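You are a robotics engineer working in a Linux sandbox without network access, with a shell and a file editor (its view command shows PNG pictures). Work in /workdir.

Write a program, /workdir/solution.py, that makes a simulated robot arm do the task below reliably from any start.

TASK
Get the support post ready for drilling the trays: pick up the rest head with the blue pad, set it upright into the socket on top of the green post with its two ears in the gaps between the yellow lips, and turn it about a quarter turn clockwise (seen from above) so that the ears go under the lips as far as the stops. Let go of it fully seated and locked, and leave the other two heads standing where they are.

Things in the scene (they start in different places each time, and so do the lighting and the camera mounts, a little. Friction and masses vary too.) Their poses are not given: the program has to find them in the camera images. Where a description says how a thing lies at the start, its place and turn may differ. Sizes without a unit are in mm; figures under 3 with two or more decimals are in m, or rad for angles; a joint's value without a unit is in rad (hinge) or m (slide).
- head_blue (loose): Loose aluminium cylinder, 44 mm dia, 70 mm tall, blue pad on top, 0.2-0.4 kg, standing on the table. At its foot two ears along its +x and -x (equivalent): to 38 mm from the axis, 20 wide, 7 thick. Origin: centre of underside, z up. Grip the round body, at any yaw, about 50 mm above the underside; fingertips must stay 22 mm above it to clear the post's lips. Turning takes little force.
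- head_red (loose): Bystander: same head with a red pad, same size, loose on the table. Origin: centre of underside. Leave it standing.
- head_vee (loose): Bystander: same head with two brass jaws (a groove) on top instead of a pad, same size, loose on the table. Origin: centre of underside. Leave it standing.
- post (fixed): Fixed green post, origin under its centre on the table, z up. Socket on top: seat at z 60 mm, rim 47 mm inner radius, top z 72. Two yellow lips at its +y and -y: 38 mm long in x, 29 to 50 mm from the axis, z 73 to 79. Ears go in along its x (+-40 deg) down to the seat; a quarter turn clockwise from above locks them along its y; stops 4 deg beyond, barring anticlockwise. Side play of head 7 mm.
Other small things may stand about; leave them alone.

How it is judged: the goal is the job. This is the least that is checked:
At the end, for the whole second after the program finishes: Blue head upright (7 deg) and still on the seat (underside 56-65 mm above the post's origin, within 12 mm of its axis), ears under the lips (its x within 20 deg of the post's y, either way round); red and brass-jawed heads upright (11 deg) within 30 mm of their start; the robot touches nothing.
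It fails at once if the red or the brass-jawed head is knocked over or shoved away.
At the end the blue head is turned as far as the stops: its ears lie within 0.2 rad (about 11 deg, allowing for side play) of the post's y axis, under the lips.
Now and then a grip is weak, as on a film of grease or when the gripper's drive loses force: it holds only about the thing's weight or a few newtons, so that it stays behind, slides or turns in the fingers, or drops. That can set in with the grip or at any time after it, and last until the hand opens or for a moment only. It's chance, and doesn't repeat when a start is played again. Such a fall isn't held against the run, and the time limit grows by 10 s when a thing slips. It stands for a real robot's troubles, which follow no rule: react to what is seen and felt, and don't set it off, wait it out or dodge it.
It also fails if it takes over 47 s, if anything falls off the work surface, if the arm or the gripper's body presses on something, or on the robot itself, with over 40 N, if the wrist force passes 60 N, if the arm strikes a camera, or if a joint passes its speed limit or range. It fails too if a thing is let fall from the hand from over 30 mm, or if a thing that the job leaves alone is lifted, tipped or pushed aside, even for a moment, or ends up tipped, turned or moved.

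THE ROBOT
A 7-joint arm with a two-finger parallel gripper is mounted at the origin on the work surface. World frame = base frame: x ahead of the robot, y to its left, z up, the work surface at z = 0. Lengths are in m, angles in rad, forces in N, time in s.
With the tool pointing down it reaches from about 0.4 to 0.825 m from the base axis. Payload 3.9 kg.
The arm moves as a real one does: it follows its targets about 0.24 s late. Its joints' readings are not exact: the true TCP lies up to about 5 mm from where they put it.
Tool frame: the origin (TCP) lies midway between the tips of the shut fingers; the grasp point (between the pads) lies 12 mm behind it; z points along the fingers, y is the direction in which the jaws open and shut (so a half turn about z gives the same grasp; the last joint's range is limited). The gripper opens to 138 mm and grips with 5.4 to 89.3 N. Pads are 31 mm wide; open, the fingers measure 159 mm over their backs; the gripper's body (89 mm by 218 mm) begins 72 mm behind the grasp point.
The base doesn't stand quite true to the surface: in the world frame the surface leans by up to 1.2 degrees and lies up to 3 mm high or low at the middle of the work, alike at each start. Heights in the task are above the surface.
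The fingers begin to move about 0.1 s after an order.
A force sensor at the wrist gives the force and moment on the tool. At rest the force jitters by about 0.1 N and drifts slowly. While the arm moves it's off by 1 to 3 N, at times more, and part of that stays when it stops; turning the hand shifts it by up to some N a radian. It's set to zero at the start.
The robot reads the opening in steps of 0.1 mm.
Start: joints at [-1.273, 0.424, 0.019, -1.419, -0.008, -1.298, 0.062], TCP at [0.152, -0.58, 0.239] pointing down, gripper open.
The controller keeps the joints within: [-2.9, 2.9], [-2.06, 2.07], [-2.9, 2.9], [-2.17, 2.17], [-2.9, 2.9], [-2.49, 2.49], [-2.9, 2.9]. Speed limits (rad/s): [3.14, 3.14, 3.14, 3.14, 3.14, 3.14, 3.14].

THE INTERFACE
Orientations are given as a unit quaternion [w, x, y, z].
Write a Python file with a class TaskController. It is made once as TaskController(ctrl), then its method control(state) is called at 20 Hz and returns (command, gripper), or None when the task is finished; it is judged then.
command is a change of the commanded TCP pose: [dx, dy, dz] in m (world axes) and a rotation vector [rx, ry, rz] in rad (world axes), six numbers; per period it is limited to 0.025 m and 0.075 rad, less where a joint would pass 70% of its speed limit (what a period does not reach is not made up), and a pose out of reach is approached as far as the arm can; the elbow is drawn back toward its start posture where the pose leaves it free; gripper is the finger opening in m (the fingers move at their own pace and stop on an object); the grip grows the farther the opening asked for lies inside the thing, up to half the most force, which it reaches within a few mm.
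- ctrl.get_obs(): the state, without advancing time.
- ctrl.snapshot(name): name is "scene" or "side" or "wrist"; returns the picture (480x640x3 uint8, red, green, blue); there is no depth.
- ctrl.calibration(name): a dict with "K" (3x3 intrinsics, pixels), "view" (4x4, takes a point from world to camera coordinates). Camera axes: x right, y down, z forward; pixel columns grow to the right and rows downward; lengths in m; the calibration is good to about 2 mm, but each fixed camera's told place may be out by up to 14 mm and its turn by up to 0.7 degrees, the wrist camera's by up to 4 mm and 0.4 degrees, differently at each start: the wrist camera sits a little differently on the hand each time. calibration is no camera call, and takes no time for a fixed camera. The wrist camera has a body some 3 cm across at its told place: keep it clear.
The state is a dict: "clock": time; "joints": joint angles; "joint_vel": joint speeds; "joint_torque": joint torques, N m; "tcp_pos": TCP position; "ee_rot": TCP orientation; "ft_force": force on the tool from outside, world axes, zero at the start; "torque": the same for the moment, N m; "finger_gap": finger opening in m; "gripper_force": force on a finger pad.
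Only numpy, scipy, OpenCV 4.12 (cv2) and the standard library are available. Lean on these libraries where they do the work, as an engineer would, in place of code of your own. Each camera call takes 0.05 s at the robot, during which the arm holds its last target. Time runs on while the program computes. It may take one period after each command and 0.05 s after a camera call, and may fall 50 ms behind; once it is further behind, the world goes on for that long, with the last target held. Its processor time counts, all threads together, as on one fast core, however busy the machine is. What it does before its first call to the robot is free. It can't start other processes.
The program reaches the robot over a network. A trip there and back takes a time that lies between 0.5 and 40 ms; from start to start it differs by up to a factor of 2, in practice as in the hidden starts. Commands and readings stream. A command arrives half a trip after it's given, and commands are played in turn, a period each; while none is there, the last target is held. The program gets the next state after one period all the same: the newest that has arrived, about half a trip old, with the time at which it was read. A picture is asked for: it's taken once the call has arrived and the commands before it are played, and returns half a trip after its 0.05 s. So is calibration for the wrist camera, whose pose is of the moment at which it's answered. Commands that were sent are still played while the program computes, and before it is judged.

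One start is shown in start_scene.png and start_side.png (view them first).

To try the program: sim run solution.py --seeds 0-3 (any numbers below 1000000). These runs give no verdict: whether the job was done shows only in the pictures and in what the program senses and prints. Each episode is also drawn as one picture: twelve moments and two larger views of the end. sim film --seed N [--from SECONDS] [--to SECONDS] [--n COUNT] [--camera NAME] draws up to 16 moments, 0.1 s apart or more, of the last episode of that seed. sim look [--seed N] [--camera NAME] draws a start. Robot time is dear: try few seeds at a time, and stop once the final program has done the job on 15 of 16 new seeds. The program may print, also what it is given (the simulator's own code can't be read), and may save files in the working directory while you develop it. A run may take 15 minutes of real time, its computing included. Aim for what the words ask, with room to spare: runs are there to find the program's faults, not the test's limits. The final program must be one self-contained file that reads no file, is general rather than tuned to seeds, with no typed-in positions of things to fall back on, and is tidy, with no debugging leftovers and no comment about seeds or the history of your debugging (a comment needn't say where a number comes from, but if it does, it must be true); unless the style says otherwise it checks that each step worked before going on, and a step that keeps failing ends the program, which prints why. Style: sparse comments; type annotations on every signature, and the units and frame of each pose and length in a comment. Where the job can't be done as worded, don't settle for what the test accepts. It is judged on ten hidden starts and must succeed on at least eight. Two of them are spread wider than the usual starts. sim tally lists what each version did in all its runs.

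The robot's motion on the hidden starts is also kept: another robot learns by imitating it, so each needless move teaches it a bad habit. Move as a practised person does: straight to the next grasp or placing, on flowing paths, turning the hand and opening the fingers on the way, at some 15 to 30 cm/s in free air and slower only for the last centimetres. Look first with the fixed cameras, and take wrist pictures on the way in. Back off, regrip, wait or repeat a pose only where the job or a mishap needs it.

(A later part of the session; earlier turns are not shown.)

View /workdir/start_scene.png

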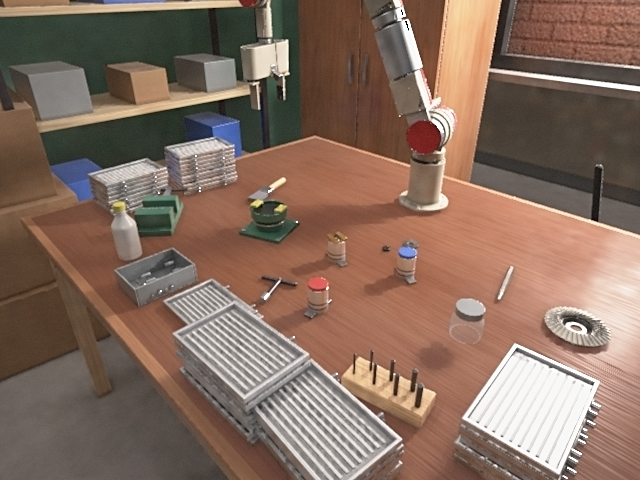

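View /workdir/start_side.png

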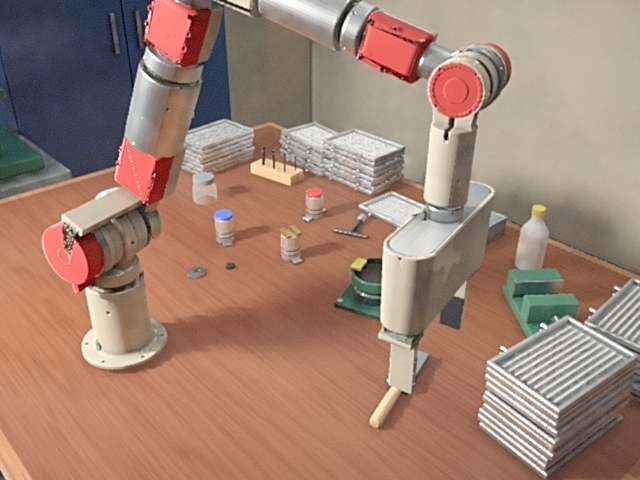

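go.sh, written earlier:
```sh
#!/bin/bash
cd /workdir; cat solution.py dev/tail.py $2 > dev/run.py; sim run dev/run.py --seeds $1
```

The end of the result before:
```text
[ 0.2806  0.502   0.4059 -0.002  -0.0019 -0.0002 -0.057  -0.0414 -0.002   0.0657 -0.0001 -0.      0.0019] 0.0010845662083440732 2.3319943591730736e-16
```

```bash
cd /workdir; cat > dev/ik.py <<'E'
import sys; sys.path[:0]=['/workdir','/workdir/dev']
from kin import *; from solution import hand_rotation
p=np.load('dev/kin.npy'); q0=np.array([-1.273,.424,.019,-1.419,-.008,-1.298,.062]); lim=np.array([2.9,2.06,2.9,2.17,2.9,2.49,2.9])
def track(q,a,b,n=40):
    worst=np.zeros(7); rate=0; m6=9
    for u in np.linspace(0,1,n):
        h=a+(b-a)*u; Rt=hand_rotation(h); xt=h[:3]+.012*Rt.apply([0,0,1]); qq=q.copy()
        for it in range(3):
            x,r=fk(np.vstack([q,q+1e-5*np.eye(7)]),p); J=np.c_[x[1:]-x[0],(r[1:]*r[0].inv()).as_rotvec()].T/1e-5
            e=np.r_[xt-x[0],(Rt*r[0].inv()).as_rotvec()]; Ji=J.T@np.linalg.inv(J@J.T+1e-4*np.eye(6))
            q=q+Ji@e+(np.eye(7)-Ji@J)@(q0-q)*.01
        worst=np.maximum(worst,np.abs(q)/lim); m6=min(m6,abs(q[5]))
        if u>0: rate=max(rate,np.abs(q-qq).max()*n)
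    return q,worst,rate,m6,np.linalg.norm(e[:3])
if __name__=='__main__':
  for sign in (-1,1):
    print('pitch',sign*66)
    for r in (.42,.48,.55,.62):
        row=''
        for lean in range(-150,181,30):
            yaw=np.radians((lean+(180 if sign<0 else 0)+180)%360-180)
            s=np.array([.152,-.58,.251,-1.31,0]); a=np.array([r,0,.15,yaw,0]); b=np.array([r,0,.05,yaw,sign*1.15])
            q,*_=track(q0,s,np.array([.55,0,.2,0,0]),15); q,*_=track(q,np.array([.55,0,.2,0,0]),a,20); q,w,rate,m6,e=track(q,a,b,20)
            row+=f" {lean}:{'XX' if e>.003 else ''}j{w.argmax()+1}={w.max():.2f},v{rate:.1f}"
        print(r,row)
E
python3 dev/ik.py
```

```text
pitch -66
0.42  -150:j7=1.25,v6.1 -120:j4=1.07,v2.7 -90:j4=0.99,v1.9 -60:j4=0.99,v1.2 -30:j4=1.00,v1.2 0:j7=1.12,v1.2 30:j7=1.04,v1.1 60:j7=1.01,v1.8 90:j7=1.04,v2.2 120:j4=1.14,v3.0 150:j4=1.33,v5.9 180:j3=1.83,v16.4
0.48  -150:j7=1.21,v8.7 -120:j4=1.05,v2.3 -90:j4=0.93,v1.5 -60:j4=0.94,v1.1 -30:j4=0.94,v1.2 0:j7=1.11,v1.3 30:j7=1.01,v1.1 60:j7=0.96,v1.5 90:j7=0.99,v1.8 120:j7=1.09,v2.7 150:j4=1.27,v5.6 180:j4=1.31,v14.6
0.55  -150:j4=1.21,v2.7 -120:j4=1.00,v1.7 -90:j4=0.86,v1.2 -60:j4=0.86,v1.0 -30:j6=0.89,v1.6 0:j7=1.11,v2.8 30:j7=0.98,v1.6 60:j7=0.91,v1.2 90:j7=0.93,v1.5 120:j7=1.03,v2.3 150:j4=1.19,v6.0 180:j4=1.23,v7.6
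0.62  -150:j4=1.15,v2.0 -120:j4=0.94,v1.6 -90:j4=0.77,v1.1 -60:j4=0.77,v1.1 -30:XXj6=1.04,v11.5 0:XXj7=1.27,v15.1 30:XXj6=1.07,v10.9 60:j7=0.87,v1.2 90:j7=0.87,v1.2 120:j7=0.97,v2.0 150:j4=1.11,v8.3 180:j4=1.15,v5.2
pitch 66
0.42  -150:j4=1.20,v5.9 -120:j4=1.04,v2.8 -90:j4=0.96,v2.0 -60:j4=0.96,v1.5 -30:j4=0.97,v1.1 0:j4=0.97,v1.2 30:j4=0.98,v1.4 60:j4=0.98,v2.1 90:j4=1.02,v2.3 120:j4=1.16,v3.1 150:j4=1.35,v6.2 180:j4=1.42,v12.9
0.48  -150:j4=1.16,v6.0 -120:j4=1.00,v2.6 -90:j4=0.89,v1.7 -60:j4=0.90,v1.4 -30:j4=0.90,v1.1 0:j4=0.91,v1.3 30:j4=0.92,v1.3 60:j4=0.92,v1.7 90:j4=0.95,v1.9 120:j4=1.10,v2.6 150:j4=1.29,v4.7 180:j4=1.33,v5.5
0.55  -150:j4=1.11,v6.8 -120:j4=0.93,v2.3 -90:j4=0.81,v1.5 -60:j4=0.81,v1.2 -30:j6=0.89,v1.6 0:j6=0.99,v2.6 30:j6=0.93,v1.6 60:j4=0.85,v1.2 90:j4=0.87,v1.4 120:j4=1.03,v2.1 150:j4=1.21,v3.9 180:j4=1.26,v4.1
0.62  -150:j4=1.06,v14.4 -120:j4=0.87,v2.0 -90:j4=0.71,v1.2 -60:j6=0.77,v1.1 -30:XXj6=1.03,v9.5 0:XXj6=1.10,v27.5 30:XXj6=1.06,v10.8 60:j6=0.85,v1.2 90:j4=0.78,v1.1 120:j4=0.95,v1.8 150:j4=1.14,v3.3 180:j4=1.19,v3.4
```

```bash
cd /workdir; python3 - <<'E'
s=open('solution.py').read()
head=s[:s.index("# ---------------------------------------------------------------- motion")]
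head=head.replace("from scipy.ndimage import gaussian_filter1d, map_coordinates","from scipy.ndimage import gaussian_filter1d, map_coordinates")
a=head.index("# Robot, m: the first"); b=head.index("class Abort")
head=head[:a]+'''# Robot, m: the first commanded TCP (world) and the TCP's lead on the grasp point.
START_TCP = np.array([0.152, -0.58, 0.239])
TIP_LEAD = 0.012
OPEN, NARROW, SHUT, EMPTY = 0.074, 0.064, 0.030, 0.036  # m, finger openings
TRAVEL_HEIGHT = 0.168  # m, grasp point: a held head clears the other heads and the lips
WRIST_RANGE = 2.5  # rad, hand yaw either side of the arm's heading
PICK_TILT, STAND_TILT = np.radians(15), np.radians(66)  # for taking a fallen head and standing it up
SPEED, TURN_SPEED = 0.27, 1.2  # m/s, rad/s
PERIOD, SHUTTER_DELAY = 0.05, 0.052  # s
RAMP = 0.7  # s, one period of the arm's sway, so that speeding up or slowing down leaves none
UP = np.array([0.0, 0.0, 1.0])


'''+head[b:]
head=head.replace('''def silver(rgb''','''def grey(rgb: Array) -> Array:
    return (rgb.min(axis=-1) + 25) / (rgb.max(axis=-1) + 25)


def silver(rgb''')
head=head.replace('"""An upright head or the post: origin (m, world) and heading of its x axis (rad)."""','"""A thing\'s origin (m, world) and the heading of its x axis (rad)."""')
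head=head.rstrip()+'''


def measure_fallen(view: View) -> Placement | None:
    """The head lying on the table: the pad's centre, and the heading from foot to pad."""
    pads = spot_pads(view, 1.5 * HEAD_RADIUS)
    if not pads:
        return None

    def skin(lengths: Any, degrees: Any) -> Array:
        x, angle = np.array(list(product(lengths, np.radians(degrees)))).T
        return np.c_[x, HEAD_RADIUS * np.sin(angle), HEAD_RADIUS * np.cos(angle)]

    lengths = np.linspace(-0.062, -0.014, 6)
    band, body = skin((-0.003,), range(-75, 76, 15)), skin(lengths, (-45, -20, 20, 45))
    beside = np.vstack([box(lengths[1:], (-0.029, -0.025, 0.025, 0.029), (0,)), box((-0.078,), (-0.01, 0, 0.01), (0,))])
    best = Placement(np.r_[max(pads, key=lambda pad: pad[0])[1][:2], HEAD_RADIUS], 0.0)
    for shifts, turns in ((np.arange(-3, 4) * 0.005, np.arange(0, 360, 15)), (np.arange(-3, 4) * 0.0015, np.arange(-4, 5) * 3)):
        origins = best.origin + box(shifts, shifts, (0,))
        yaws = best.yaw + np.radians(turns)

        def mean(colour: Colour, points: Array) -> Array:
            turned = np.stack([points @ about_z(yaw).T for yaw in yaws])
            return view.sample(colour, turned[:, None] + origins[:, None]).mean(axis=-1)

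        score = mean(grey, body) - mean(grey, beside) + np.clip(mean(blue, band) / 300, -0.1, 0.3)
        i, j = np.unravel_index(score.argmax(), score.shape)
        best = Placement(origins[j], float(yaws[i]))
    return best if score.max() > 0.2 else None


def seen_free(views: list[View], points: Array) -> Array:
    """Points against a background of bare table in some picture cannot be inside anything."""
    free = np.zeros(points.shape[:-1], bool)
    for view in views:
        hsv = cv2.cvtColor(cv2.blur(view.image, (3, 3)), cv2.COLOR_RGB2HSV_FULL).astype(float)
        probes = box(np.arange(0.25, 0.7, 0.02), np.arange(-0.5, 0.4, 0.02), (0,))
        u, v = view.project(probes[view.visible(probes, view.hand_solids())]).round().astype(int).T
        if len(u) < 30:
            continue
        hue, saturation, _ = np.median(hsv[v, u], axis=0)
        other = (np.abs(wrap(hsv[..., 0] - hue, 256)) > 5) | (np.abs(hsv[..., 1] / saturation - 0.95) > 0.35)
        other = cv2.morphologyEx(other.astype(np.uint8), cv2.MORPH_OPEN, np.ones((3, 3), np.uint8))
        room = cv2.distanceTransform(1 - other, cv2.DIST_L2, 3)
        clearance = map_coordinates(room, np.moveaxis(view.project(points)[..., ::-1], -1, 0), order=0)
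        depth = (points - view.camera[:3, 3]) @ view.camera[:3, 2]
        free |= clearance * depth / view.intrinsics[0, 0] > 0.012 + 0.012 * np.abs(depth)
    return free


def standing_room(views: list[View], near: Array, pitch: float) -> Array | None:
    """The nearest hand pose at which the tilted hand can stand the head on bare table."""
    lower = np.sign(pitch) * 0.045
    underside = np.vstack([  # tool axes, m from the grasp point
        box((lower,), np.linspace(-0.11, 0.11, 7), (-0.07, -0.11, -0.15, -0.19)),
        box((lower,), (-0.04, 0, 0.04), (-0.24, -0.29)),
        box((0,), (-0.04, 0, 0.04), (-0.035,)),
    ])
    footprint = np.vstack([ring(6) * 0.02, ring(10) * 0.04, ring(10) * 0.06 + UP * 0.04])
    poses = []
    # The arm reaches this tilt only with the hand leaning about sideways.
    for azimuth, radius, lean in product(np.radians(range(-80, 46, 4)), (0.5, 0.54, 0.58), (-85, -70, -55, 55, 70, 85)):
        twist = wrap(np.radians(lean) + (np.pi if pitch < 0 else 0.0))
        if -1.95 < twist < 2.2:
            poses.append([radius * np.cos(azimuth), radius * np.sin(azimuth), GRIP_HEIGHT, azimuth + twist, pitch])
    poses = np.array(poses)
    turns = Rotation.from_euler("ZYX", np.c_[poses[:, 3:], np.full(len(poses), np.pi)]).as_matrix()
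    hand = poses[:, None, :3] + underside @ turns.transpose(0, 2, 1)
    ground = poses[:, None, :3] * [1, 1, 0] + footprint
    poses = poses[seen_free(views, np.concatenate([hand, ground], axis=1)).all(axis=1)]
    if not len(poses):
        return None
    return poses[np.argmin(np.linalg.norm(poses[:, :2] - near[:2], axis=1) + 0.1 * np.abs(poses[:, 3] - near[3]))]


'''
motion='''# ---------------------------------------------------------------- motion


@dataclass
class Stroke:
    """A smooth change of the hand pose. Strokes overlap in time and add up to a flowing path."""

    start: float
    duration: float
    change: Array
    bow: Array  # sideways offset at mid-stroke

    def offset(self, now: float) -> Array:
        ramp = min(RAMP, self.duration - 0.15)
        cruise = self.duration - ramp
        times = np.maximum([now - self.start, now - self.start - cruise], 0)
        speeding, slowing = np.where(times < ramp, times**2 / (2 * ramp), times - ramp / 2)
        done = (speeding - slowing) / cruise
        return self.change * done + self.bow * 4 * done * (1 - done)


class Arm:
    """Streams the hand's path to the robot and keeps its readings and pictures."""

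    def __init__(self, ctrl: Any) -> None:
        self.ctrl = ctrl
        self.calibration = {name: ctrl.calibration(name) for name in ("scene", "side", "wrist")}
        self.state = ctrl.get_obs()
        self.history = [self.state]
        self.views: list[View] = []
        tool = tool_frame(self.state)
        self.mount = np.linalg.inv(self.calibration["wrist"]["view"] @ tool)  # camera to tool, m
        self.base = np.r_[START_TCP + UP * TIP_LEAD, heading(tool[:3, 0]), 0.0]
        self.sent = self.base.copy()
        self.strokes: list[Stroke] = []
        self.now = self.state["clock"]
        self.opening = OPEN

    def read(self, state: dict) -> None:
        self.state = state
        if state["clock"] > self.history[-1]["clock"]:
            self.history = self.history[-9:] + [state]
        if not self.strokes:
            self.now = state["clock"] - PERIOD

    def command(self) -> tuple[Array, float]:
        self.now += np.clip(self.state["clock"] - self.now, PERIOD, 1.8 * PERIOD)
        step = self.base + sum(stroke.offset(self.now) for stroke in self.strokes) - self.sent
        step /= max(1.0, np.linalg.norm(step[:3]) / 0.0235, np.linalg.norm(step[3:]) / 0.073)
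        before, after = hand_rotation(self.sent), hand_rotation(self.sent + step)
        self.sent = self.sent + step
        if self.time_left() <= 0:
            self.base, self.strokes = self.goal, []
        shift = step[:3] + TIP_LEAD * (after.apply(UP) - before.apply(UP))
        return np.r_[shift, (after * before.inv()).as_rotvec()], self.opening

    @property
    def goal(self) -> Array:
        return self.base + sum(stroke.change for stroke in self.strokes)

    @property
    def pose(self) -> Array:
        """The measured hand pose."""
        tool = tool_frame(self.state)
        yaw = self.sent[3] + wrap(heading(tool[:3, 1]) + np.pi / 2 - self.sent[3])
        return np.r_[tool[:3, 3] - TIP_LEAD * tool[:3, 2], yaw, np.arcsin(-tool[2, 0])]

    def time_left(self) -> float:
        return max((stroke.start + stroke.duration - self.now for stroke in self.strokes), default=0.0)

    def off_goal(self, count: int = 1) -> float:
        """The hand's greatest horizontal distance from its goal over the last readings, m."""
        tcp = self.goal[:3] + TIP_LEAD * hand_rotation(self.goal).apply(UP)
        return max(float(np.linalg.norm((state["tcp_pos"] - tcp)[:2])) for state in self.history[-count:])

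    def load(self, count: int = 1) -> Array:
        """Force and moment on the tool, averaged over the last readings."""
        return np.mean([np.r_[state["ft_force"], state["torque"]] for state in self.history[-count:]], axis=0)

    def go(
        self,
        xy: Array | None = None,
        z: float | None = None,
        yaw: float | None = None,
        pitch: float | None = None,
        at_least: float = 0.0,
        radius: float = 0.47,
    ) -> None:
        """Add a stroke, lasting at_least (s), that takes the goal to the given values.

        A long one bows outward to pass the robot's base at no less than radius (m).
        """
        old, new = self.goal, self.goal
        for index, value in ((slice(0, 2), xy), (2, z), (3, yaw), (4, pitch)):
            if value is not None:
                new[index] = value
        change, bow = new - old, np.zeros(5)
        if np.linalg.norm(change[:2]) > 0.3:
            middle = (old + new)[:2] / 2
            bow[:2] = middle * max(radius / np.linalg.norm(middle) - 1, 0)
        length = np.hypot(np.linalg.norm(change[:3]), 2.8 * np.linalg.norm(bow))
        cruise = max(length / SPEED, np.hypot(change[3], 1.6 * change[4]) / TURN_SPEED, 0.15)
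        self.strokes.append(Stroke(self.now, max(cruise + RAMP, at_least), change, bow))

    def halt(self) -> None:
        self.base, self.strokes = self.sent.copy(), []

    def can_see(self, points: Array) -> bool:
        """Whether the wrist camera has a clear view of all the points just now."""
        tool, intrinsics = tool_frame(self.state), self.calibration["wrist"]["K"]
        view = View(np.empty((480, 640)), intrinsics, tool @ self.mount, tool, self.state["finger_gap"])
        return bool(view.visible(points, view.hand_solids()).all())

    def look(self, name: str) -> View:
        image = self.ctrl.snapshot(name)
        self.read(self.ctrl.get_obs())
        calibration = self.calibration[name]
        if name == "wrist":
            times = [state["clock"] for state in self.history]
            moment = max(times[-1] - SHUTTER_DELAY, times[0])
            turns = Rotation.from_quat([state["ee_rot"] for state in self.history], scalar_first=True)
            places = np.transpose([state["tcp_pos"] for state in self.history])
            tool = rigid(Slerp(times, turns)(moment), np.array([np.interp(moment, times, axis) for axis in places]))
            camera = tool @ self.mount
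        else:
            camera, tool = np.linalg.inv(calibration["view"]), tool_frame(self.state)
        self.views.append(View(image, calibration["K"], camera, tool, self.state["finger_gap"]))
        return self.views[-1]

    def glance(self) -> Steps:
        """A wrist picture on the move: half its delay is made up before, the rest after."""
        if self.strokes:
            self.now += 0.7 * PERIOD
            yield
        return self.look("wrist")


'''
job='''# ---------------------------------------------------------------- the job


def hand_yaw(wanted: float, near: float, place: Array, spare: float = 0.0) -> float:
    """Of the yaws equal to wanted up to half turns, the one closest to near that the wrist can
    reach at a place, with some clockwise turn to spare."""
    twist = wrap(wanted - heading(place), np.pi) + np.pi * np.array([-1, 0, 1])
    excess = np.maximum(np.maximum(twist, spare - twist) - WRIST_RANGE, 0)
    options = heading(place) + twist
    return float(options[np.argmin(np.abs(options - near) + 100 * excess)])


class TaskController:
    def __init__(self, ctrl: Any) -> None:
        self.arm = Arm(ctrl)
        self.post: Placement | None = None
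        self.post_measured = False
        self.next_look = 0.0  # s
        self.held = np.zeros(3)  # the head's origin in the tool frame, m
        self.ear_angle = 0.0  # the ears' heading less the hand's, rad
        self.free_load = np.zeros(6)  # wrist force and moment with nothing touched
        self.steps = self.job()

    def control(self, state: dict) -> tuple[Array, float] | None:
        self.arm.read(state)
        try:
            next(self.steps)
        except StopIteration:
            return None
        except Abort as reason:
            print(f"Giving up: {reason}")
            return None
        return self.arm.command()

    def job(self) -> Steps:
        head = None
        for attempt in range(5):
            try:
                head = (yield from self.recover()) if attempt else self.survey()
                yield from self.pick(head)
                if not self.in_socket(transform(tool_frame(self.arm.state), self.held)):
                    yield from self.carry()
                    yield from self.seat()
                yield from self.lock()
                yield from self.withdraw()
                print("The blue head is seated and locked.")
                return
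            except Mishap as mishap:
                print(f"At {self.arm.state['clock']:.1f} s: {mishap}")
        self.arm.halt()
        raise Abort("too many mishaps")

    # ---- checks

    def until(self, done: Callable[[], bool], timeout: float, holding: bool = False) -> Steps:
        deadline = self.arm.state["clock"] + timeout
        while not done() and self.arm.state["clock"] < deadline:
            yield
            if holding:
                self.check_hold()
        return done()

    def pause(self, duration: float) -> Steps:
        yield from self.until(lambda: False, duration)

    def check_hold(self) -> None:
        if self.arm.state["finger_gap"] < EMPTY:
            raise Mishap("the head slipped out of the fingers")
        if np.linalg.norm(self.push()[:3]) > 35:
            raise Mishap("the head caught on something")

    def push(self) -> Array:
        return self.arm.load() - self.free_load

    def in_socket(self, origin: Array) -> bool:
        if self.post is None:
            return False
        offset = origin - self.post.origin
        return bool(np.linalg.norm(offset[:2]) < 0.012 and abs(offset[2] - SEAT) < 0.006)

    def turn_left(self, ears: float) -> float:
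        """Clockwise turn (rad) that ears with this heading still have to make to the stops."""
        return LOCK_TURN - np.pi / 4 - wrap(self.post.yaw - np.pi / 4 - ears, np.pi)

    def in_view(self, centre: Array, radius: float, within: float) -> bool:
        """Whether a level disc is near the hand and in the wrist camera's clear view."""
        near = np.linalg.norm((centre - self.arm.pose[:3])[:2]) < within
        return bool(near and self.arm.now > self.next_look) and self.arm.can_see(centre + ring(12) * radius)

    # ---- looking

    def survey(self) -> Placement:
        """Rough places of the blue head and the post, from the fixed cameras."""
        views = [self.arm.look(name) for name in ("scene", "side")]
        self.post = self.post or spot_post(views[0]) or spot_post(views[1])
        head = spot_head(views)
        if head is None:
            raise Abort("no blue head in sight")
        return head

    def sight_post(self, view: View) -> None:
        """Measure the post from a wrist picture that shows both lips."""
        guess = spot_post(view)
        post = guess and measure_post(view, guess, np.array([0.01, 0.01, 0.004, 0.2, 0.001]), [])
        if post:
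            self.post, self.post_measured = post, True

    def watch_for_post(self) -> Steps:
        if self.post and not self.post_measured and self.in_view(self.post.origin + UP * LIP_TOP, 0.055, 0.17):
            self.sight_post((yield from self.arm.glance()))
            self.next_look = self.arm.now + 0.3

    def sight_head(self, view: View, yaw: float) -> Placement | None:
        """The upright head in a wrist picture; yaw stands in if the ears cannot be made out."""
        origin = measure_head(view)
        if origin is None:
            return None
        seated = self.in_socket(origin)
        ears = measure_ears(view, origin, lip_solids(self.post) if seated else [])
        return Placement(origin, yaw if ears is None else ears)

    def check_held(self, view: View) -> Placement:
        """Update how the head sits in the fingers; returns where it is in the picture."""
        yaw = heading(view.tool[:3, 0])
        head = self.sight_head(view, yaw + self.ear_angle)
        if head is None:
            return Placement(transform(view.tool, self.held), yaw + self.ear_angle)
        self.held, self.ear_angle = transform(np.linalg.inv(view.tool), head.origin), wrap(head.yaw - yaw, np.pi)
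        return head

    # ---- picking

    def entry_yaw(self, ear_angle: float, near: float) -> float:
        return hand_yaw(self.post.yaw - ear_angle, near, self.post.origin, LOCK_TURN + 0.2)

    def grasp_yaw(self, head: Placement) -> float:
        """The hand yaw that takes least turning and keeps an ear in the wrist camera's view."""
        azimuth, present = heading(head.origin), self.arm.goal[3]
        if self.in_socket(head.origin):
            return max(present, azimuth - WRIST_RANGE + self.turn_left(head.yaw) + 0.3)
        options = []
        for skew, half_turns in product(np.radians(range(-30, 31, 10)), (-1, 0, 1)):
            twist = wrap(head.yaw - azimuth, np.pi) + skew + half_turns * np.pi
            yaw = azimuth + twist
            onward = abs(self.entry_yaw(-skew, yaw) - yaw) if self.post else 0.0
            if abs(twist) < WRIST_RANGE:
                options.append(((abs(yaw - present) + abs(twist) + abs(skew)) / 2 + onward, yaw))
        return min(options)[1]

    def approach(self, head: Placement) -> Steps:
        """Bring the open hand over the head, measuring post and head on the way."""
        arm = self.arm
        way = head.origin[:2] - arm.goal[:2]
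        distance = np.linalg.norm(way)
        if distance < 0.15:
            arm.go(head.origin[:2], max(head.origin[2] + HEAD_HEIGHT + 0.035, arm.goal[2]), self.grasp_yaw(head), 0.0)
            yield from self.until(lambda: arm.time_left() < 0.35, 5.0)
            return
        # The path passes just inside the post, and aims a little short since doubling back sets the arm swaying.
        radius = np.clip(np.linalg.norm(self.post.origin[:2]) - 0.06, 0.44, 0.6) if self.post else 0.5
        arm.go(head.origin[:2] - way / distance * 0.012, TRAVEL_HEIGHT, self.grasp_yaw(head), 0.0, radius=radius)
        top, pads = head.origin + UP * HEAD_HEIGHT, []
        while arm.time_left() > 0.35:
            yield
            yield from self.watch_for_post()
            if not pads and self.in_view(top, 0.03, 0.2):
                pads = spot_pads((yield from arm.glance()), top[2])
                self.next_look = arm.now + 0.3
                if pads:
                    arm.go(max(pads, key=lambda pad: pad[0])[1][:2])

    def pick(self, rough: Placement) -> Steps:
        arm = self.arm
        yield from self.approach(rough)
        # The fingertips stay above the head until it has been measured from close by.
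        above = rough.origin[2] + HEAD_HEIGHT + 0.035
        arm.go(z=above, at_least=1.0)
        yield from self.until(lambda: arm.off_goal() < 0.035, 1.5)
        for _ in range(3):
            head = self.sight_head((yield from arm.glance()), rough.yaw)
            if head:
                break
            yield from self.pause(0.2)
        else:
            raise Mishap("the head is not standing where it was expected")
        self.ear_angle = wrap(head.yaw - arm.goal[3], np.pi)
        if np.linalg.norm(head.origin[:2] - arm.goal[:2]) > 0.002:
            arm.go(head.origin[:2])
        yield from self.until(lambda: arm.off_goal(3) < 0.009, 1.5)
        yield from self.descend(head.origin[2] + GRIP_HEIGHT)
        yield from self.close()
        self.held = transform(np.linalg.inv(tool_frame(arm.state)), head.origin) * [1, 0, 1]

    def descend(self, height: float) -> Steps:
        """Lower the open fingers round the head."""
        arm = self.arm
        arm.go(z=height, at_least=RAMP + (arm.goal[2] - height) / 0.2)
        self.free_load = arm.load(4)
        yield from self.until(lambda: arm.pose[2] < height + 0.003 or self.push()[2] > 8, 3.0)
        if self.push()[2] > 8:
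            arm.halt()
            arm.base[2] = arm.pose[2] + 0.002
            if arm.pose[2] > height + 0.01:
                raise Mishap("the fingers met something on the way down")

    def close(self) -> Steps:
        arm = self.arm
        arm.opening = SHUT
        if not (yield from self.until(lambda: arm.state["gripper_force"] > 0.5 and arm.state["finger_gap"] < 0.048, 1.0, True)):
            raise Mishap("the fingers did not close on the head")

    # ---- placing

    def hand_over(self, point: Array, yaw: float) -> Array:
        """The grasp point that puts the held head's origin at a point."""
        return point - hand_rotation(np.r_[point, yaw, 0.0]).apply(self.held + UP * TIP_LEAD)

    def lift(self) -> Steps:
        """Rise until the way may bend."""
        self.arm.go(z=max(TRAVEL_HEIGHT, self.arm.goal[2] + 0.045))
        yield from self.until(lambda: self.arm.time_left() < 0.5, 2.0, holding=True)

    def carry(self) -> Steps:
        arm = self.arm
        self.post = self.post or spot_post(arm.look("side")) or spot_post(arm.look("scene"))
        if self.post is None:
            raise Abort("no post in sight")
        yield from self.lift()
        yaw = self.entry_yaw(self.ear_angle, arm.goal[3])
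        arm.go(self.hand_over(self.post.origin, yaw)[:2], yaw=yaw)
        while arm.time_left() > 0.1:
            yield
            self.check_hold()
            yield from self.watch_for_post()
        if not self.post_measured:
            arm.go(z=TRAVEL_HEIGHT + 0.08)  # high enough to see both lips past the head
            yield from self.until(lambda: not arm.strokes, 3.0, holding=True)
            self.sight_post(arm.look("wrist"))
            if not self.post_measured:
                raise Abort("the post's lips cannot be made out")

    def aim(self) -> Steps:
        """Measure head and post in one wrist picture and steer the head to just above the lips."""
        arm = self.arm
        view = yield from arm.glance()
        head = self.check_held(view)
        self.post = measure_post(view, self.post, np.array([0.004, 0.004, 0.001, 0.03, 0.0005]), head_solids(head)) or self.post
        yaw = arm.goal[3]
        if abs(wrap(self.post.yaw - self.ear_angle - yaw, np.pi)) > 0.15:
            yaw = self.entry_yaw(self.ear_angle, yaw)
        over = self.hand_over(self.post.origin + UP * (LIP_TOP + 0.006), yaw)
        arm.go(over[:2], over[2], yaw)

    def set_down(self, level: float) -> Steps:
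        """Lower the held head until it rests on something; level is the hand height expected, m."""
        arm = self.arm
        self.free_load = arm.load(6)
        while self.push()[2] < 4.5 and arm.pose[2] > level - 0.008 and arm.goal[2] > level - 0.02:
            arm.base[2] -= PERIOD * (0.035 if arm.goal[2] > level + 0.002 else 0.013)
            yield
            self.check_hold()
        arm.halt()
        arm.base[2] = arm.pose[2] + 0.0005
        yield

    def seat(self) -> Steps:
        arm = self.arm
        for _ in range(3):
            yield from self.aim()
            yield from self.until(lambda: arm.time_left() < 0.2, 4.0, holding=True)
            yield from self.until(lambda: arm.off_goal(4) < 0.004, 1.5, holding=True)
            yield from self.set_down(self.hand_over(self.post.origin + UP * SEAT, arm.goal[3])[2])
            if self.in_socket(self.check_held(arm.look("wrist")).origin):
                return
            print("The head did not go down to the seat; aiming again.")
            arm.go(z=self.hand_over(self.post.origin + UP * (LIP_TOP + 0.035), arm.goal[3])[2])
            yield from self.until(lambda: not arm.strokes, 2.0, holding=True)
        raise Abort("the head will not go into the socket")

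    def lock(self) -> Steps:
        """Turn the seated head clockwise until the stops are felt."""
        arm = self.arm
        stop = arm.goal[3] - self.turn_left(arm.goal[3] + self.ear_angle)
        if arm.goal[3] - stop > 0.3:
            arm.go(yaw=stop + 0.17)
        felt = False
        while not felt and arm.pose[3] > stop - 0.2:
            if arm.time_left() < 0.2:
                arm.base[3] -= 0.2 * PERIOD
            force = self.push()[:3]
            arm.base[:3] += PERIOD * 0.001 * (force - np.clip(force, -6, 6))
            yield
            self.check_hold()
            # An off-centre head meets one stop early; a firmer turn centres it. Limits in N m.
            felt = self.push()[5] > (0.25 if arm.pose[3] < stop + 0.1 else 0.6)
        # Let the wrist unwind, or it would spring round as the fingers open.
        arm.halt()
        arm.base[3] = arm.pose[3] + 0.01
        yield from self.pause(0.1)
        yield from self.until(lambda: self.push()[5] < 0.3, 0.6)
        if not felt:
            raise Mishap("the stops were not felt, so the head has turned in the fingers")
        if arm.pose[3] > stop + 0.6:
            raise Mishap("the head jammed before the stops")

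    def let_go(self, height: float) -> Steps:
        """Open the fingers and start to rise to a height, m."""
        self.arm.opening = OPEN
        yield from self.until(lambda: self.arm.state["finger_gap"] > 0.048, 1.0)
        self.arm.go(z=height)

    def withdraw(self) -> Steps:
        arm = self.arm
        yield from self.let_go(arm.goal[2] + 0.07)
        yield from self.until(lambda: arm.pose[2] > arm.goal[2] - 0.015, 2.0)
        origin = measure_head(arm.look("wrist"))
        if origin is None or not self.in_socket(origin):
            raise Mishap("the head is not on the seat")

    # ---- mishaps

    def recover(self) -> Steps:
        """Let go, find the head again and, if it has fallen over, stand it up."""
        arm = self.arm
        arm.halt()
        over_post = self.post is not None and np.linalg.norm((self.post.origin - arm.pose[:3])[:2]) < 0.1
        yield from self.let_go(max(arm.goal[2], TRAVEL_HEIGHT if over_post else 0.135))
        yield from self.until(lambda: not arm.strokes, 2.0)
        for _ in range(3):
            if abs(arm.goal[4]) < PICK_TILT + 0.01:
                view = arm.look("wrist")
                # Ears that cannot be seen in the socket are already at least this far under the lips.
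                head = self.sight_head(view, self.post.yaw - np.radians(65) if self.post else 0.0)
                if head:
                    return head
                fallen = measure_fallen(view)
                if fallen:
                    yield from self.take_fallen(fallen)
                    return (yield from self.stand_up())
                pads = spot_pads(view, GRIP_HEIGHT)
            else:
                pads = []
            place = max(pads, key=lambda pad: pad[0])[1] if pads else self.survey().origin
            arm.go(place[:2], TRAVEL_HEIGHT + 0.03, hand_yaw(arm.goal[3], heading(place), place), 0.0)
            yield from self.until(lambda: not arm.strokes and arm.off_goal() < 0.01, 6.0)
        raise Abort("the head is neither standing nor lying where it can be gripped")

    def take_fallen(self, head: Placement) -> Steps:
        """Grip the lying head across its body, the hand leaning toward the pad."""
        arm = self.arm
        arm.opening = NARROW
        for height in (0.135, 0.11):
            grip = head.place(np.array([GRIP_HEIGHT - HEAD_HEIGHT, 0.0, 0.003]))
            near = arm.goal[3] if height < 0.12 else heading(grip) + np.clip(arm.goal[3] - heading(grip), -0.3, 0.3)
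            yaw = hand_yaw(head.yaw, near, grip)
            arm.go(grip[:2], height, yaw, PICK_TILT * np.sign(np.cos(yaw - head.yaw)))
            yield from self.until(lambda: arm.time_left() < 0.1 and arm.off_goal(3) < 0.006, 6.0)
            if height > 0.12:
                head = measure_fallen(arm.look("wrist"))
                if head is None:
                    raise Mishap("lost sight of the fallen head")
        yield from self.descend(grip[2])
        yield from self.close()

    def stand_up(self) -> Steps:
        """Tilt the gripped head nearly upright, set it on bare table and let it settle on its foot."""
        arm = self.arm
        pitch = -np.sign(arm.goal[4]) * STAND_TILT
        arm.look("scene"), arm.look("side")
        spot = standing_room(arm.views[-10:], arm.goal, pitch)
        if spot is None:
            raise Abort("no room to stand the fallen head up")
        ears = spot[3] + np.pi / 2
        yield from self.lift()
        arm.go(spot[:2], yaw=spot[3], pitch=pitch, radius=0.53)
        yield from self.until(lambda: arm.time_left() < 0.2, 7.0, holding=True)
        arm.go(z=spot[2] + 0.02)
        yield from self.until(lambda: arm.time_left() < 0.1, 2.0, holding=True)
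        yield from self.set_down(spot[2] - 0.002)
        yield from self.let_go(TRAVEL_HEIGHT - 0.02)
        yield from self.until(lambda: arm.time_left() < 0.4, 2.0)
        return Placement(np.r_[spot[:2], 0.0], ears)
'''
open('solution.py','w').write(head+motion+job)
t=open('dev/tail.py').read()
t=t.replace("'ear_contrast'): _wrap","'ear_contrast','measure_fallen','standing_room'): _wrap").replace("        try: r=super().control(st)","        s.arm.read(st); pose=s.arm.pose\n        try: r=super().control(st)").replace("s.arm.sent.copy(),s.arm.pose","s.arm.sent.copy(),pose").replace("tag=_sys._getframe(1).f_code.co_name","tag=_sys._getframe(1).f_code.co_name.replace('glance',_sys._getframe(2).f_code.co_name)")
t=t.replace("    def hook(s,r): return r","""    def hook(s,r): return r
    def lock(s):
        try: yield from super().lock()
        finally: print(f"  lock: turn left {np.degrees(s.turn_left(s.arm.pose[3]+s.ear_angle)):.1f} maxMz {max(l[0]['torque'][2] for l in s.log):.2f} q7 {s.arm.state['joints'][6]:.2f}")""")
open('dev/tail.py','w').write(t)
E
cat > dev/f.py <<'E'
import sys; sys.path.insert(0,'/workdir')
from solution import *
import pickle,time
np.set_printoptions(precision=1,suppress=True,linewidth=200)
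rows=[]
for r,ids in (('23031472',(4,8,5,6)),('23031431',(4,7,5,6)),('23031425',(5,8,6,7))):
    d=pickle.load(open(f'data/r{r}.pkl','rb')); V=[View(**p['v']) for p in d['pics']]; t=[]
    for i in ids[:2]:
        v=V[i]; t0=time.process_time(); h=measure_fallen(v); print(r,i,h and (h.origin*1e3,np.degrees(h.yaw)),time.process_time()-t0)
        im=v.image[...,::-1].copy()
        if h: cv2.polylines(im,[v.project(h.place(np.array([[0,.022,0],[0,-.022,0],[-.07,-.022,0],[-.07,.022,0]]))).astype(np.int32)],True,(0,255,0))
        t.append(im[:360,80:560])
    vs=V[:max(ids)+1]
    for z in (0,.04):
        g=box(np.arange(-.1,.8,.0025),np.arange(-.75,.45,.0025),(z,)); f=seen_free(vs,g).reshape(360,480); im=cv2.cvtColor(f.astype(np.uint8)*255,8)
        for pitch in (-STAND_TILT,STAND_TILT):
            t0=time.process_time(); sp=standing_room(vs,np.r_[h.origin,0,0],pitch); print(sp if sp is None else sp*[1e3,1e3,1e3,57.3,57.3],time.process_time()-t0)
            if sp is not None:
                P=lambda p:(int((p[1]+.75)*400),int((p[0]+.1)*400)); cv2.arrowedLine(im,P(sp[:3]+hand_rotation(sp).apply([0,0,-.2])),P(sp),(0,0,255) if pitch<0 else (255,0,0),2)
        t.append(im)
    rows.append(np.hstack(t))
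cv2.imwrite('pics/m.png',np.vstack(rows))
E
python3 dev/f.py
```

View /workdir/pics/m.png

```text
23031472 4 (array([567.8, -72.4,  22. ]), np.float64(105.00000000000001)) 0.032401577000000126
23031472 8 (array([569.5, -69.8,  22. ]), np.float64(105.00000000000001)) 0.026325088999999968
[ 489.1 -104.    50.  -107.   -66. ] 0.36798859699999964
[ 489.1 -104.    50.    73.    66. ] 0.131656322
[ 489.1 -104.    50.  -107.   -66. ] 0.32112741599999994
[ 489.1 -104.    50.    73.    66. ] 0.15972558300000017
23031431 4 (array([ 522.2, -124.3,   22. ]), np.float64(230.99999999999997)) 0.024806759999999706
23031431 7 (array([ 523.9, -128.1,   22. ]), np.float64(230.99999999999997)) 0.020862651999999926
[ 528.2 -112.3   50.  -122.   -66. ] 0.3299059120000001
[ 519.1 -148.8   50.    39.    66. ] 0.14669880599999985
[ 528.2 -112.3   50.  -122.   -66. ] 0.3005002240000003
[ 519.1 -148.8   50.    39.    66. ] 0.15905015099999975
23031425 5 (array([570.2, -62.4,  22. ]), np.float64(339.00000000000006)) 0.02241451200000011
23031425 8 (array([570.5, -63.6,  22. ]), np.float64(339.00000000000006)) 0.02219241100000069
[528.2 112.3  50.  -98.  -66. ] 0.32968559499999994
[528.2 112.3  50.   67.   66. ] 0.15192716399999995
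[528.2 112.3  50.  -98.  -66. ] 0.34797529599999955
[528.2 112.3  50.   67.   66. ] 0.15476689999999937
```

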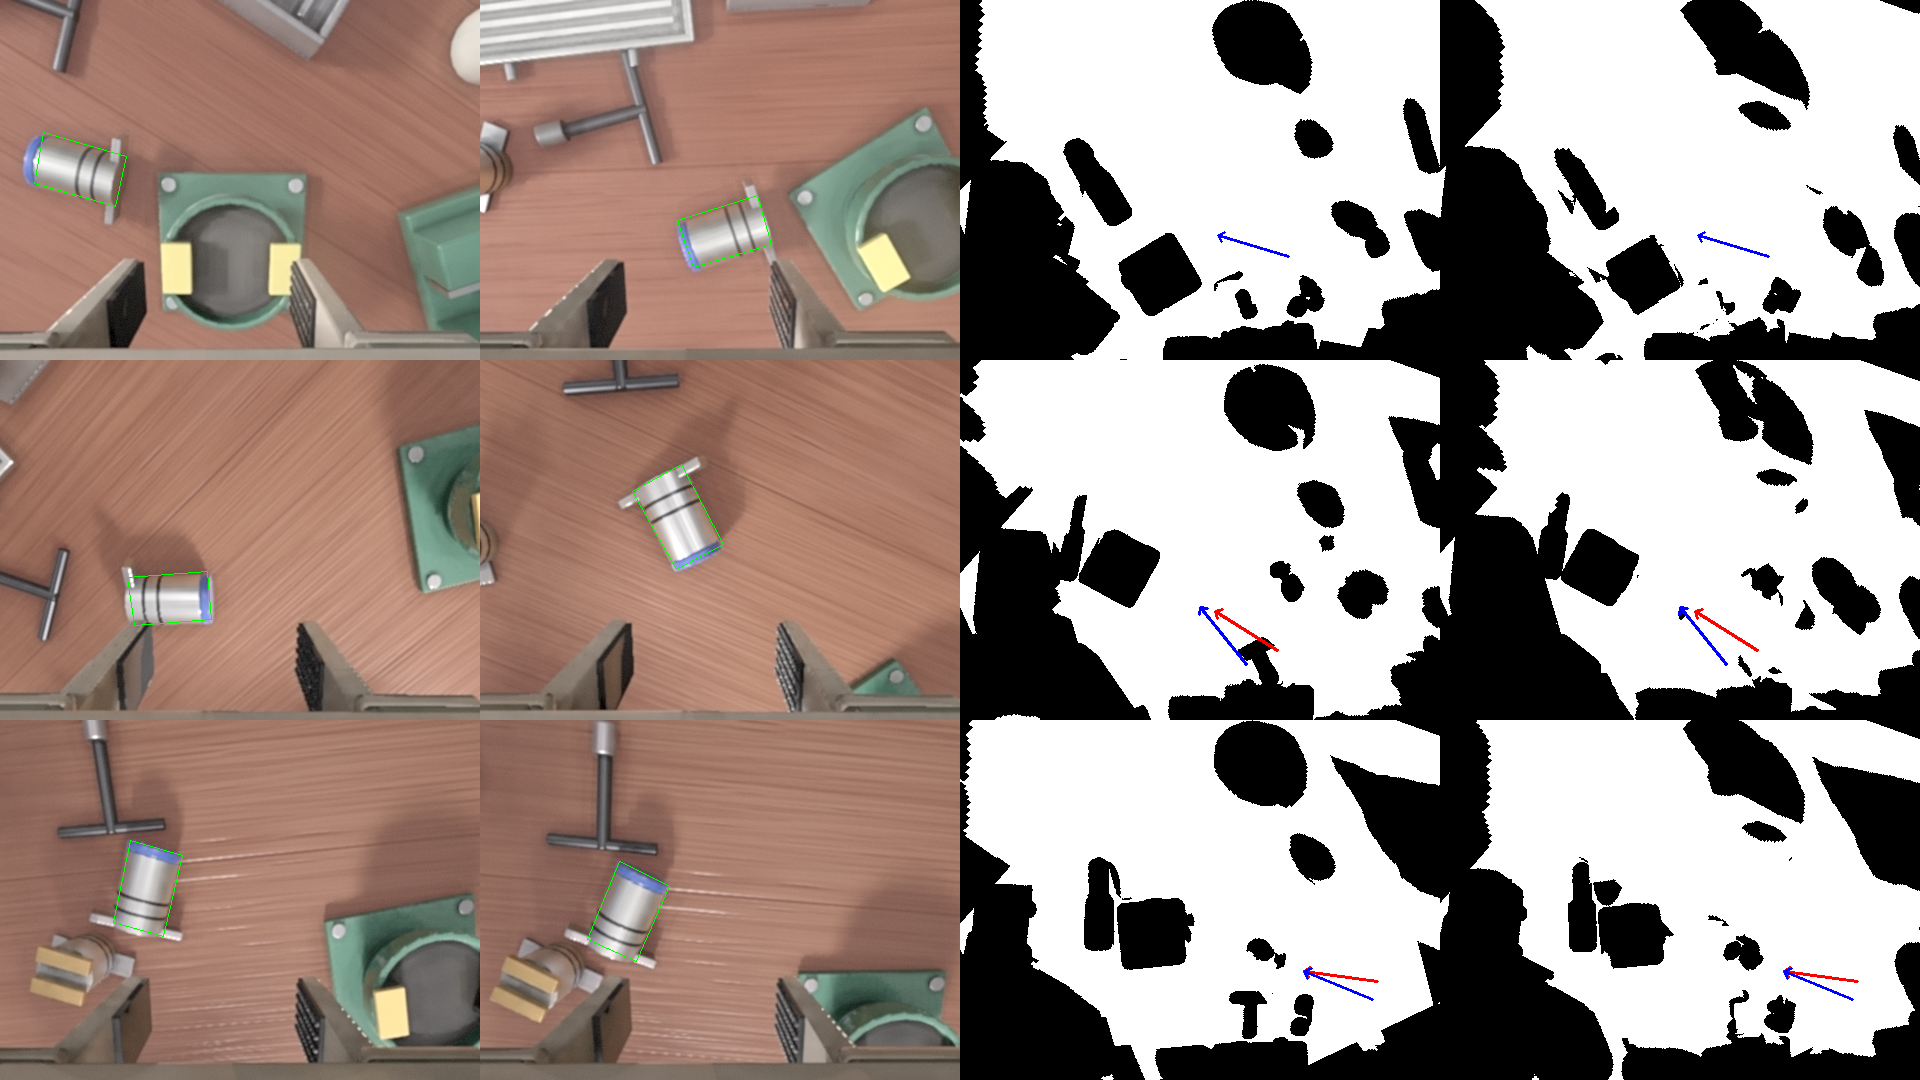

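```bash
cd /workdir; python3 - <<'E'
s=open('solution.py').read()
a=s.index("def standing_room"); b=s.index("# ---------------------------------------------------------------- motion")
s=s[:a]+'''def standing_room(views: list[View], near: Array, pitch: float) -> Array | None:
    """A nearby hand pose at which the tilted hand can stand the head on bare table."""
    cell, extent = 0.008, 0.9
    steps = np.arange(-extent, extent, cell)
    cells = np.stack(np.meshgrid(steps, steps, (0.0, 0.035, HEAD_HEIGHT - 0.004), indexing="ij"), axis=-1)
    free = seen_free(views, cells)

    def clearance(layers: slice, points: Array) -> Array:
        room = distance_transform_edt(free[..., layers].all(axis=-1), sampling=cell)
        return map_coordinates(room, np.moveaxis(points[..., :2] + extent, -1, 0) / cell, order=1)

    poses = []
    # The arm reaches this tilt only with the hand leaning about sideways.
    for azimuth, radius, lean in product(np.radians(range(-80, 46, 3)), (0.5, 0.54, 0.58), (-85, -70, -55, 55, 70, 85)):
        twist = wrap(np.radians(lean) + (np.pi if pitch < 0 else 0.0))
        if -1.95 < twist < 2.2:
            poses.append([radius * np.cos(azimuth), radius * np.sin(azimuth), GRIP_HEIGHT, azimuth + twist, pitch])
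    poses = np.array(poses)
    lower = (np.sign(pitch) * 0.045,)
    underside = np.vstack([  # tool axes, m from the grasp point
        box(lower, np.linspace(-0.11, 0.11, 9), np.linspace(-0.07, -0.19, 5)),
        box(lower, (-0.03, 0, 0.03), (-0.22, -0.25)),
    ])
    turns = Rotation.from_euler("ZYX", np.c_[poses[:, 3:], np.full(len(poses), np.pi)]).as_matrix()
    hand = poses[:, None, :3] + underside @ turns.transpose(0, 2, 1)
    spare = np.min([
        clearance(slice(0, 1), poses) - EAR_REACH,
        clearance(slice(1, 3), poses) - 0.06,
        clearance(slice(1, 3), hand).min(axis=1),
    ], axis=0)
    cost = np.linalg.norm(poses[:, :2] - near[:2], axis=1) + 0.1 * np.abs(poses[:, 3] - near[3]) - 20 * np.minimum(spare, 0.03)
    return poses[np.argmin(np.where(spare > 0.012, cost, np.inf))] if spare.max() > 0.012 else None


'''+s[b:]
s=s.replace("import gaussian_filter1d,","import distance_transform_edt, gaussian_filter1d,")
s=s.replace("> 0.012 + 0.012 * np.abs(depth)","> 0.004 + 0.014 * np.abs(depth)")
open('solution.py','w').write(s)
t=open('dev/f.py').read().replace("f=seen_free(vs,g).reshape(360,480)","f=(seen_free(vs,g)&seen_free(vs,g+UP*(z and .031))).reshape(360,480)").replace("(0,.04)","(0,.035)")
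open('dev/f.py','w').write(t)
E
python3 dev/f.py
```

View /workdir/pics/m.png

```text
23031472 4 (array([567.8, -72.4,  22. ]), np.float64(105.00000000000001)) 0.027296867999999974
23031472 8 (array([569.5, -69.8,  22. ]), np.float64(105.00000000000001)) 0.024259441000000104
[487.2 112.5  50.  108.  -66. ] 0.5287910990000002
[487.2 112.5  50.  -72.   66. ] 0.24504827399999973
[487.2 112.5  50.  108.  -66. ] 0.5516318579999995
[487.2 112.5  50.  -72.   66. ] 0.2491114809999999
23031431 4 (array([ 522.2, -124.3,   22. ]), np.float64(230.99999999999997)) 0.0268611700000001
23031431 7 (array([ 523.9, -128.1,   22. ]), np.float64(230.99999999999997)) 0.025960071000000084
None 0.519155563
None 0.21902743999999963
None 0.4996735500000007
None 0.212147293000001
23031425 5 (array([570.2, -62.4,  22. ]), np.float64(339.00000000000006)) 0.021496192000000747
23031425 8 (array([570.5, -63.6,  22. ]), np.float64(339.00000000000006)) 0.021282121999998793
[480.6 137.8  50.  -79.  -66. ] 0.5267477770000006
[414.5 279.6  50.  -21.   66. ] 0.2288424779999989
[480.6 137.8  50.  -79.  -66. ] 0.5403827779999997
[414.5 279.6  50.  -21.   66. ] 0.2460257299999995
```

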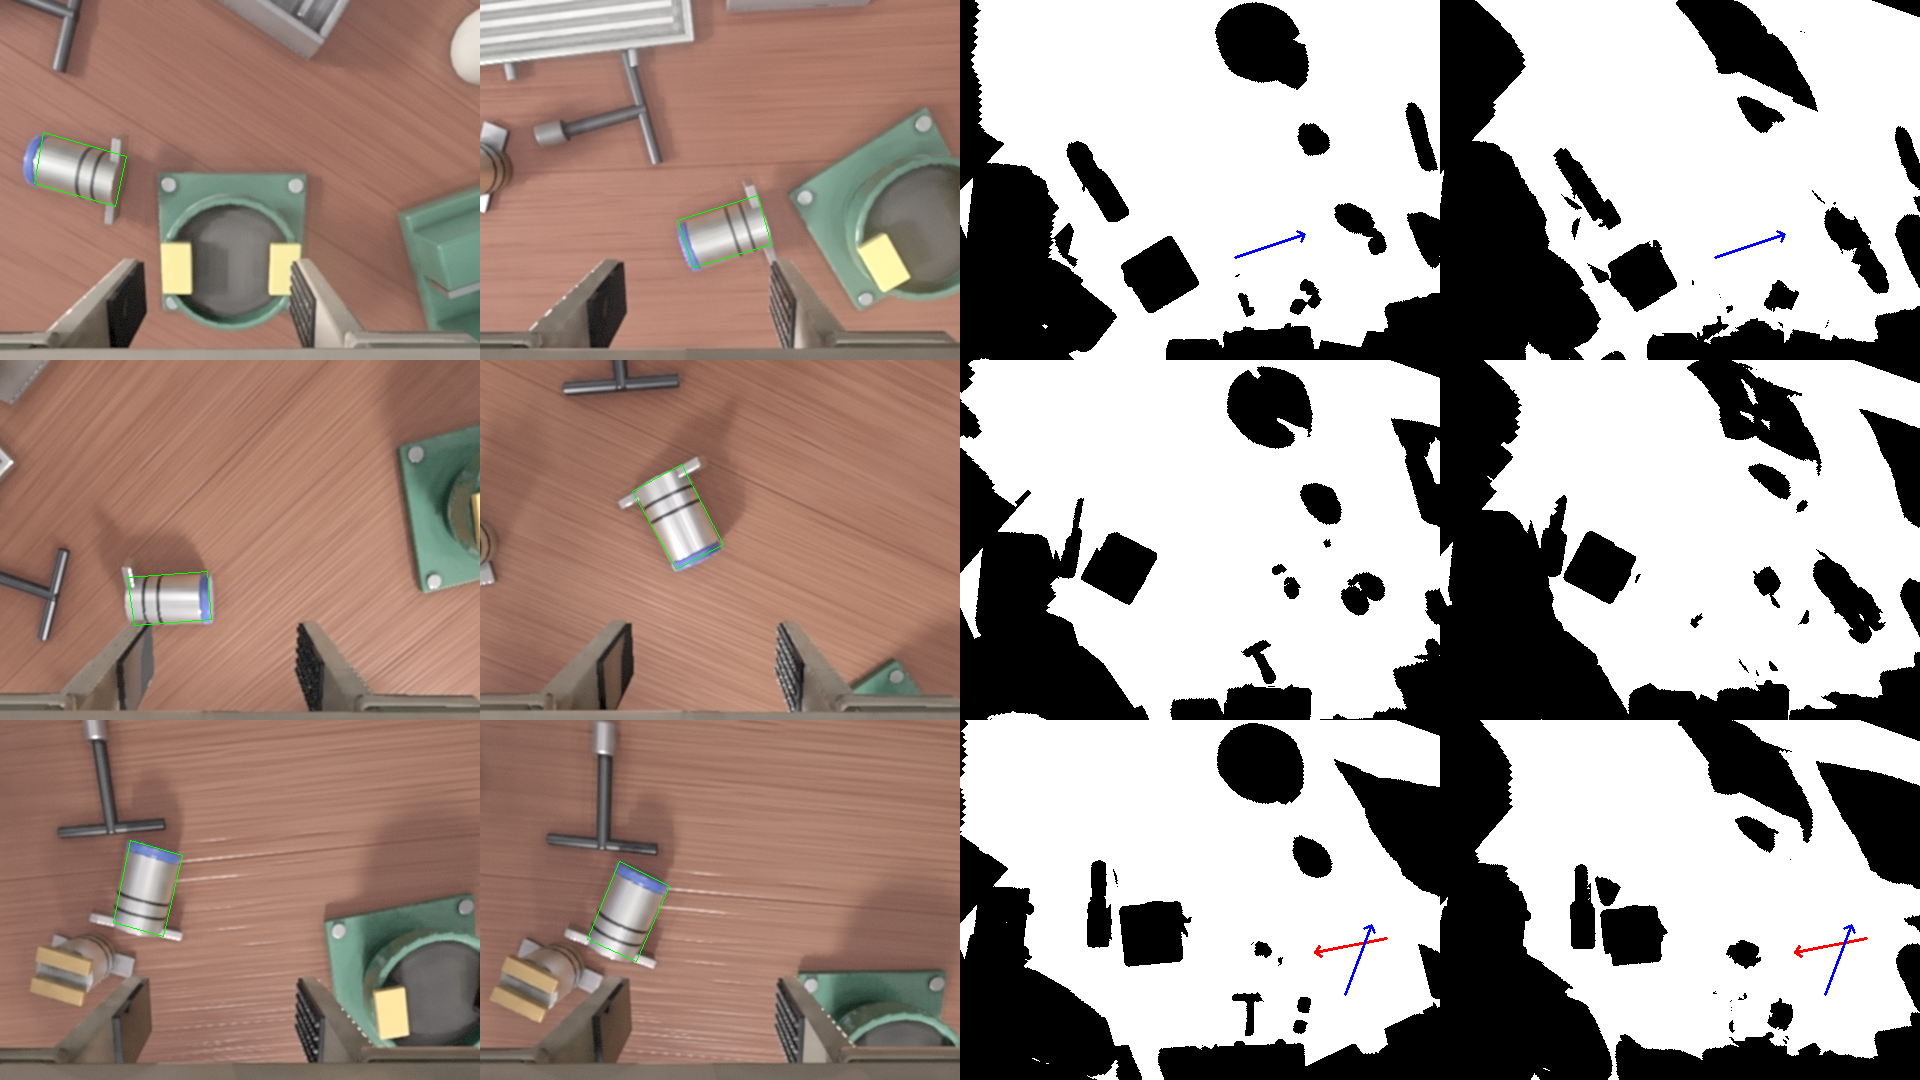

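```bash
cd /workdir; python3 - <<'E'
s=open('solution.py').read()
s=s.replace('''        room = distance_transform_edt(free[..., layers].all(axis=-1), sampling=cell)
''','''        taken = binary_opening(~free[..., layers].all(axis=-1), np.ones((2, 2)))
        room = distance_transform_edt(~taken, sampling=cell)
''').replace("import distance_transform_edt,","import binary_opening, distance_transform_edt,")
s=s.replace("range(-80, 46, 3)), (0.5, 0.54, 0.58)","range(-85, 51, 3)), (0.48, 0.51, 0.54, 0.58)")
s=s.replace("np.where(spare > 0.012, cost, np.inf))] if spare.max() > 0.012","np.where(spare > 0.01, cost, np.inf))] if spare.max() > 0.01")
open('solution.py','w').write(s)
E
python3 dev/f.py | awk 'NR%6==3||NR%6==4'; dev/go.sh 2,6,9 | grep -v contrast
```

```text
[ 467.7 -108.    50.  -108.   -66. ] 0.564599474
[ 467.7 -108.    50.    72.    66. ] 0.24682124500000002
[538.7 -37.7  50.   91.  -66. ] 0.5424343970000001
[ 453.8 -156.3   50.    36.    66. ] 0.23309172500000042
[459.  140.3  50.  -78.  -66. ] 0.5337510509999994
[524.  130.6  50.   69.   66. ] 0.22612327599999915
seed 2: ran (17.2 s)
  peaks (forces smoothed over 0.04 s; joint_speed as a share of its limit): {'wrist_N': 9.28, 'joint_speed': 0.34}
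  printed:
    id 23463804
      0.17 #1 spot_post [ 430.3 -321.7    0. ] -28.0
      0.17 #1 spot_head [665.3 141.    0. ] -70.0
      2.21 #2 spot_post [ 419.4 -349.7    0. ] -28.3
      2.21 #2 measure_post [ 418.8 -349.8    1.6] -28.3
      4.19 #3 measure_head [646.9 117.   -0.7] tool [ -0.6   0.7 157.1]
      4.19 #3 measure_ears -74.0
      9.72 #4 measure_head [ 423.8 -337.1  120.4] tool [-0.6  1.6 41.3]
      9.72 #4 measure_ears -30.0
      9.72 #4 measure_post [ 417.5 -353.1    1.6] -28.6
      11.66 #5 measure_head [ 417.6 -353.9   62.7] tool [-0.3  1.7 41.3]
      11.66 #5 measure_ears -28.0
      lock: turn left 0.2 maxMz 0.31 q7 1.31
      15.88 #6 measure_head [ 418.6 -351.6   62. ] tool [ -0.7   0.8 104.5]
    The blue head is seated and locked.
seed 6: ran (16.76 s)
  peaks (forces smoothed over 0.04 s; joint_speed as a share of its limit): {'wrist_N': 10.55, 'joint_speed': 0.5}
  printed:
    id 23463871
      0.17 #1 spot_post [ 500.9 -276.2    0. ] -6.9
      0.17 #1 spot_head [562.7  79.6   0. ] -80.0
      2.66 #2 spot_post [ 495.1 -259.     0. ] -8.7
      2.66 #2 measure_post [ 494.2 -259.7    3.5] -8.6
      3.84 #3 measure_head [546.   69.2   4. ] tool [-19.7  -2.1 154.4]
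      3.84 #3 measure_ears -84.0
      8.72 #4 measure_head [ 494.1 -245.2  117.3] tool [-2.6  2.2 42.4]
      8.72 #4 measure_ears -12.0
      8.72 #4 measure_post [ 495.1 -261.8    3.5] -9.1
      10.56 #5 measure_head [ 495.8 -262.5   64.9] tool [-1.8  2.4 41.8]
      10.56 #5 measure_ears -8.0
      lock: turn left -0.4 maxMz 1.03 q7 1.24
      15.44 #6 measure_head [ 494.7 -257.7   65.8] tool [ -2.1   3.8 104.2]
    The blue head is seated and locked.
seed 9: ran (16.67 s)
  peaks (forces smoothed over 0.04 s; joint_speed as a share of its limit): {'wrist_N': 7.75, 'joint_speed': 0.34}
  printed:
    id 23463827
      0.17 #1 spot_post [ 502.7 -222.9    0. ] 16.7
      0.17 #1 spot_head [577.9 139.7   0. ] 14.0
      2.20 #2 spot_post [ 508.2 -233.2    0. ] 19.5
      2.20 #2 measure_post [ 506.9 -234.5    1.4] 19.5
      4.12 #4 measure_head [591.  128.6  -0.4] tool [ 15.2  -8.9 158. ]
      4.12 #4 measure_ears 12.0
      8.55 #5 measure_head [ 508.1 -223.7  120.1] tool [ 0.8  2.4 40.3]
      8.55 #5 measure_ears 18.0
      8.55 #5 measure_post [ 507.8 -238.8    1.5] 18.9
      10.48 #6 measure_head [ 507.9 -239.6   62.4] tool [ 1.1  2.6 39.8]
      10.48 #6 measure_ears 18.0
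      lock: turn left -1.5 maxMz 0.93 q7 0.80
      15.36 #7 measure_head [ 505.5 -240.1   63.5] tool [  2.3   1.7 101.5]
    The blue head is seated and locked.
seed 2 drawn, picture: /workdir/pics/film_12_2.png
seed 6 drawn, picture: /workdir/pics/film_12_6.png
seed 9 drawn, picture: /workdir/pics/film_12_9.png
3 run
```

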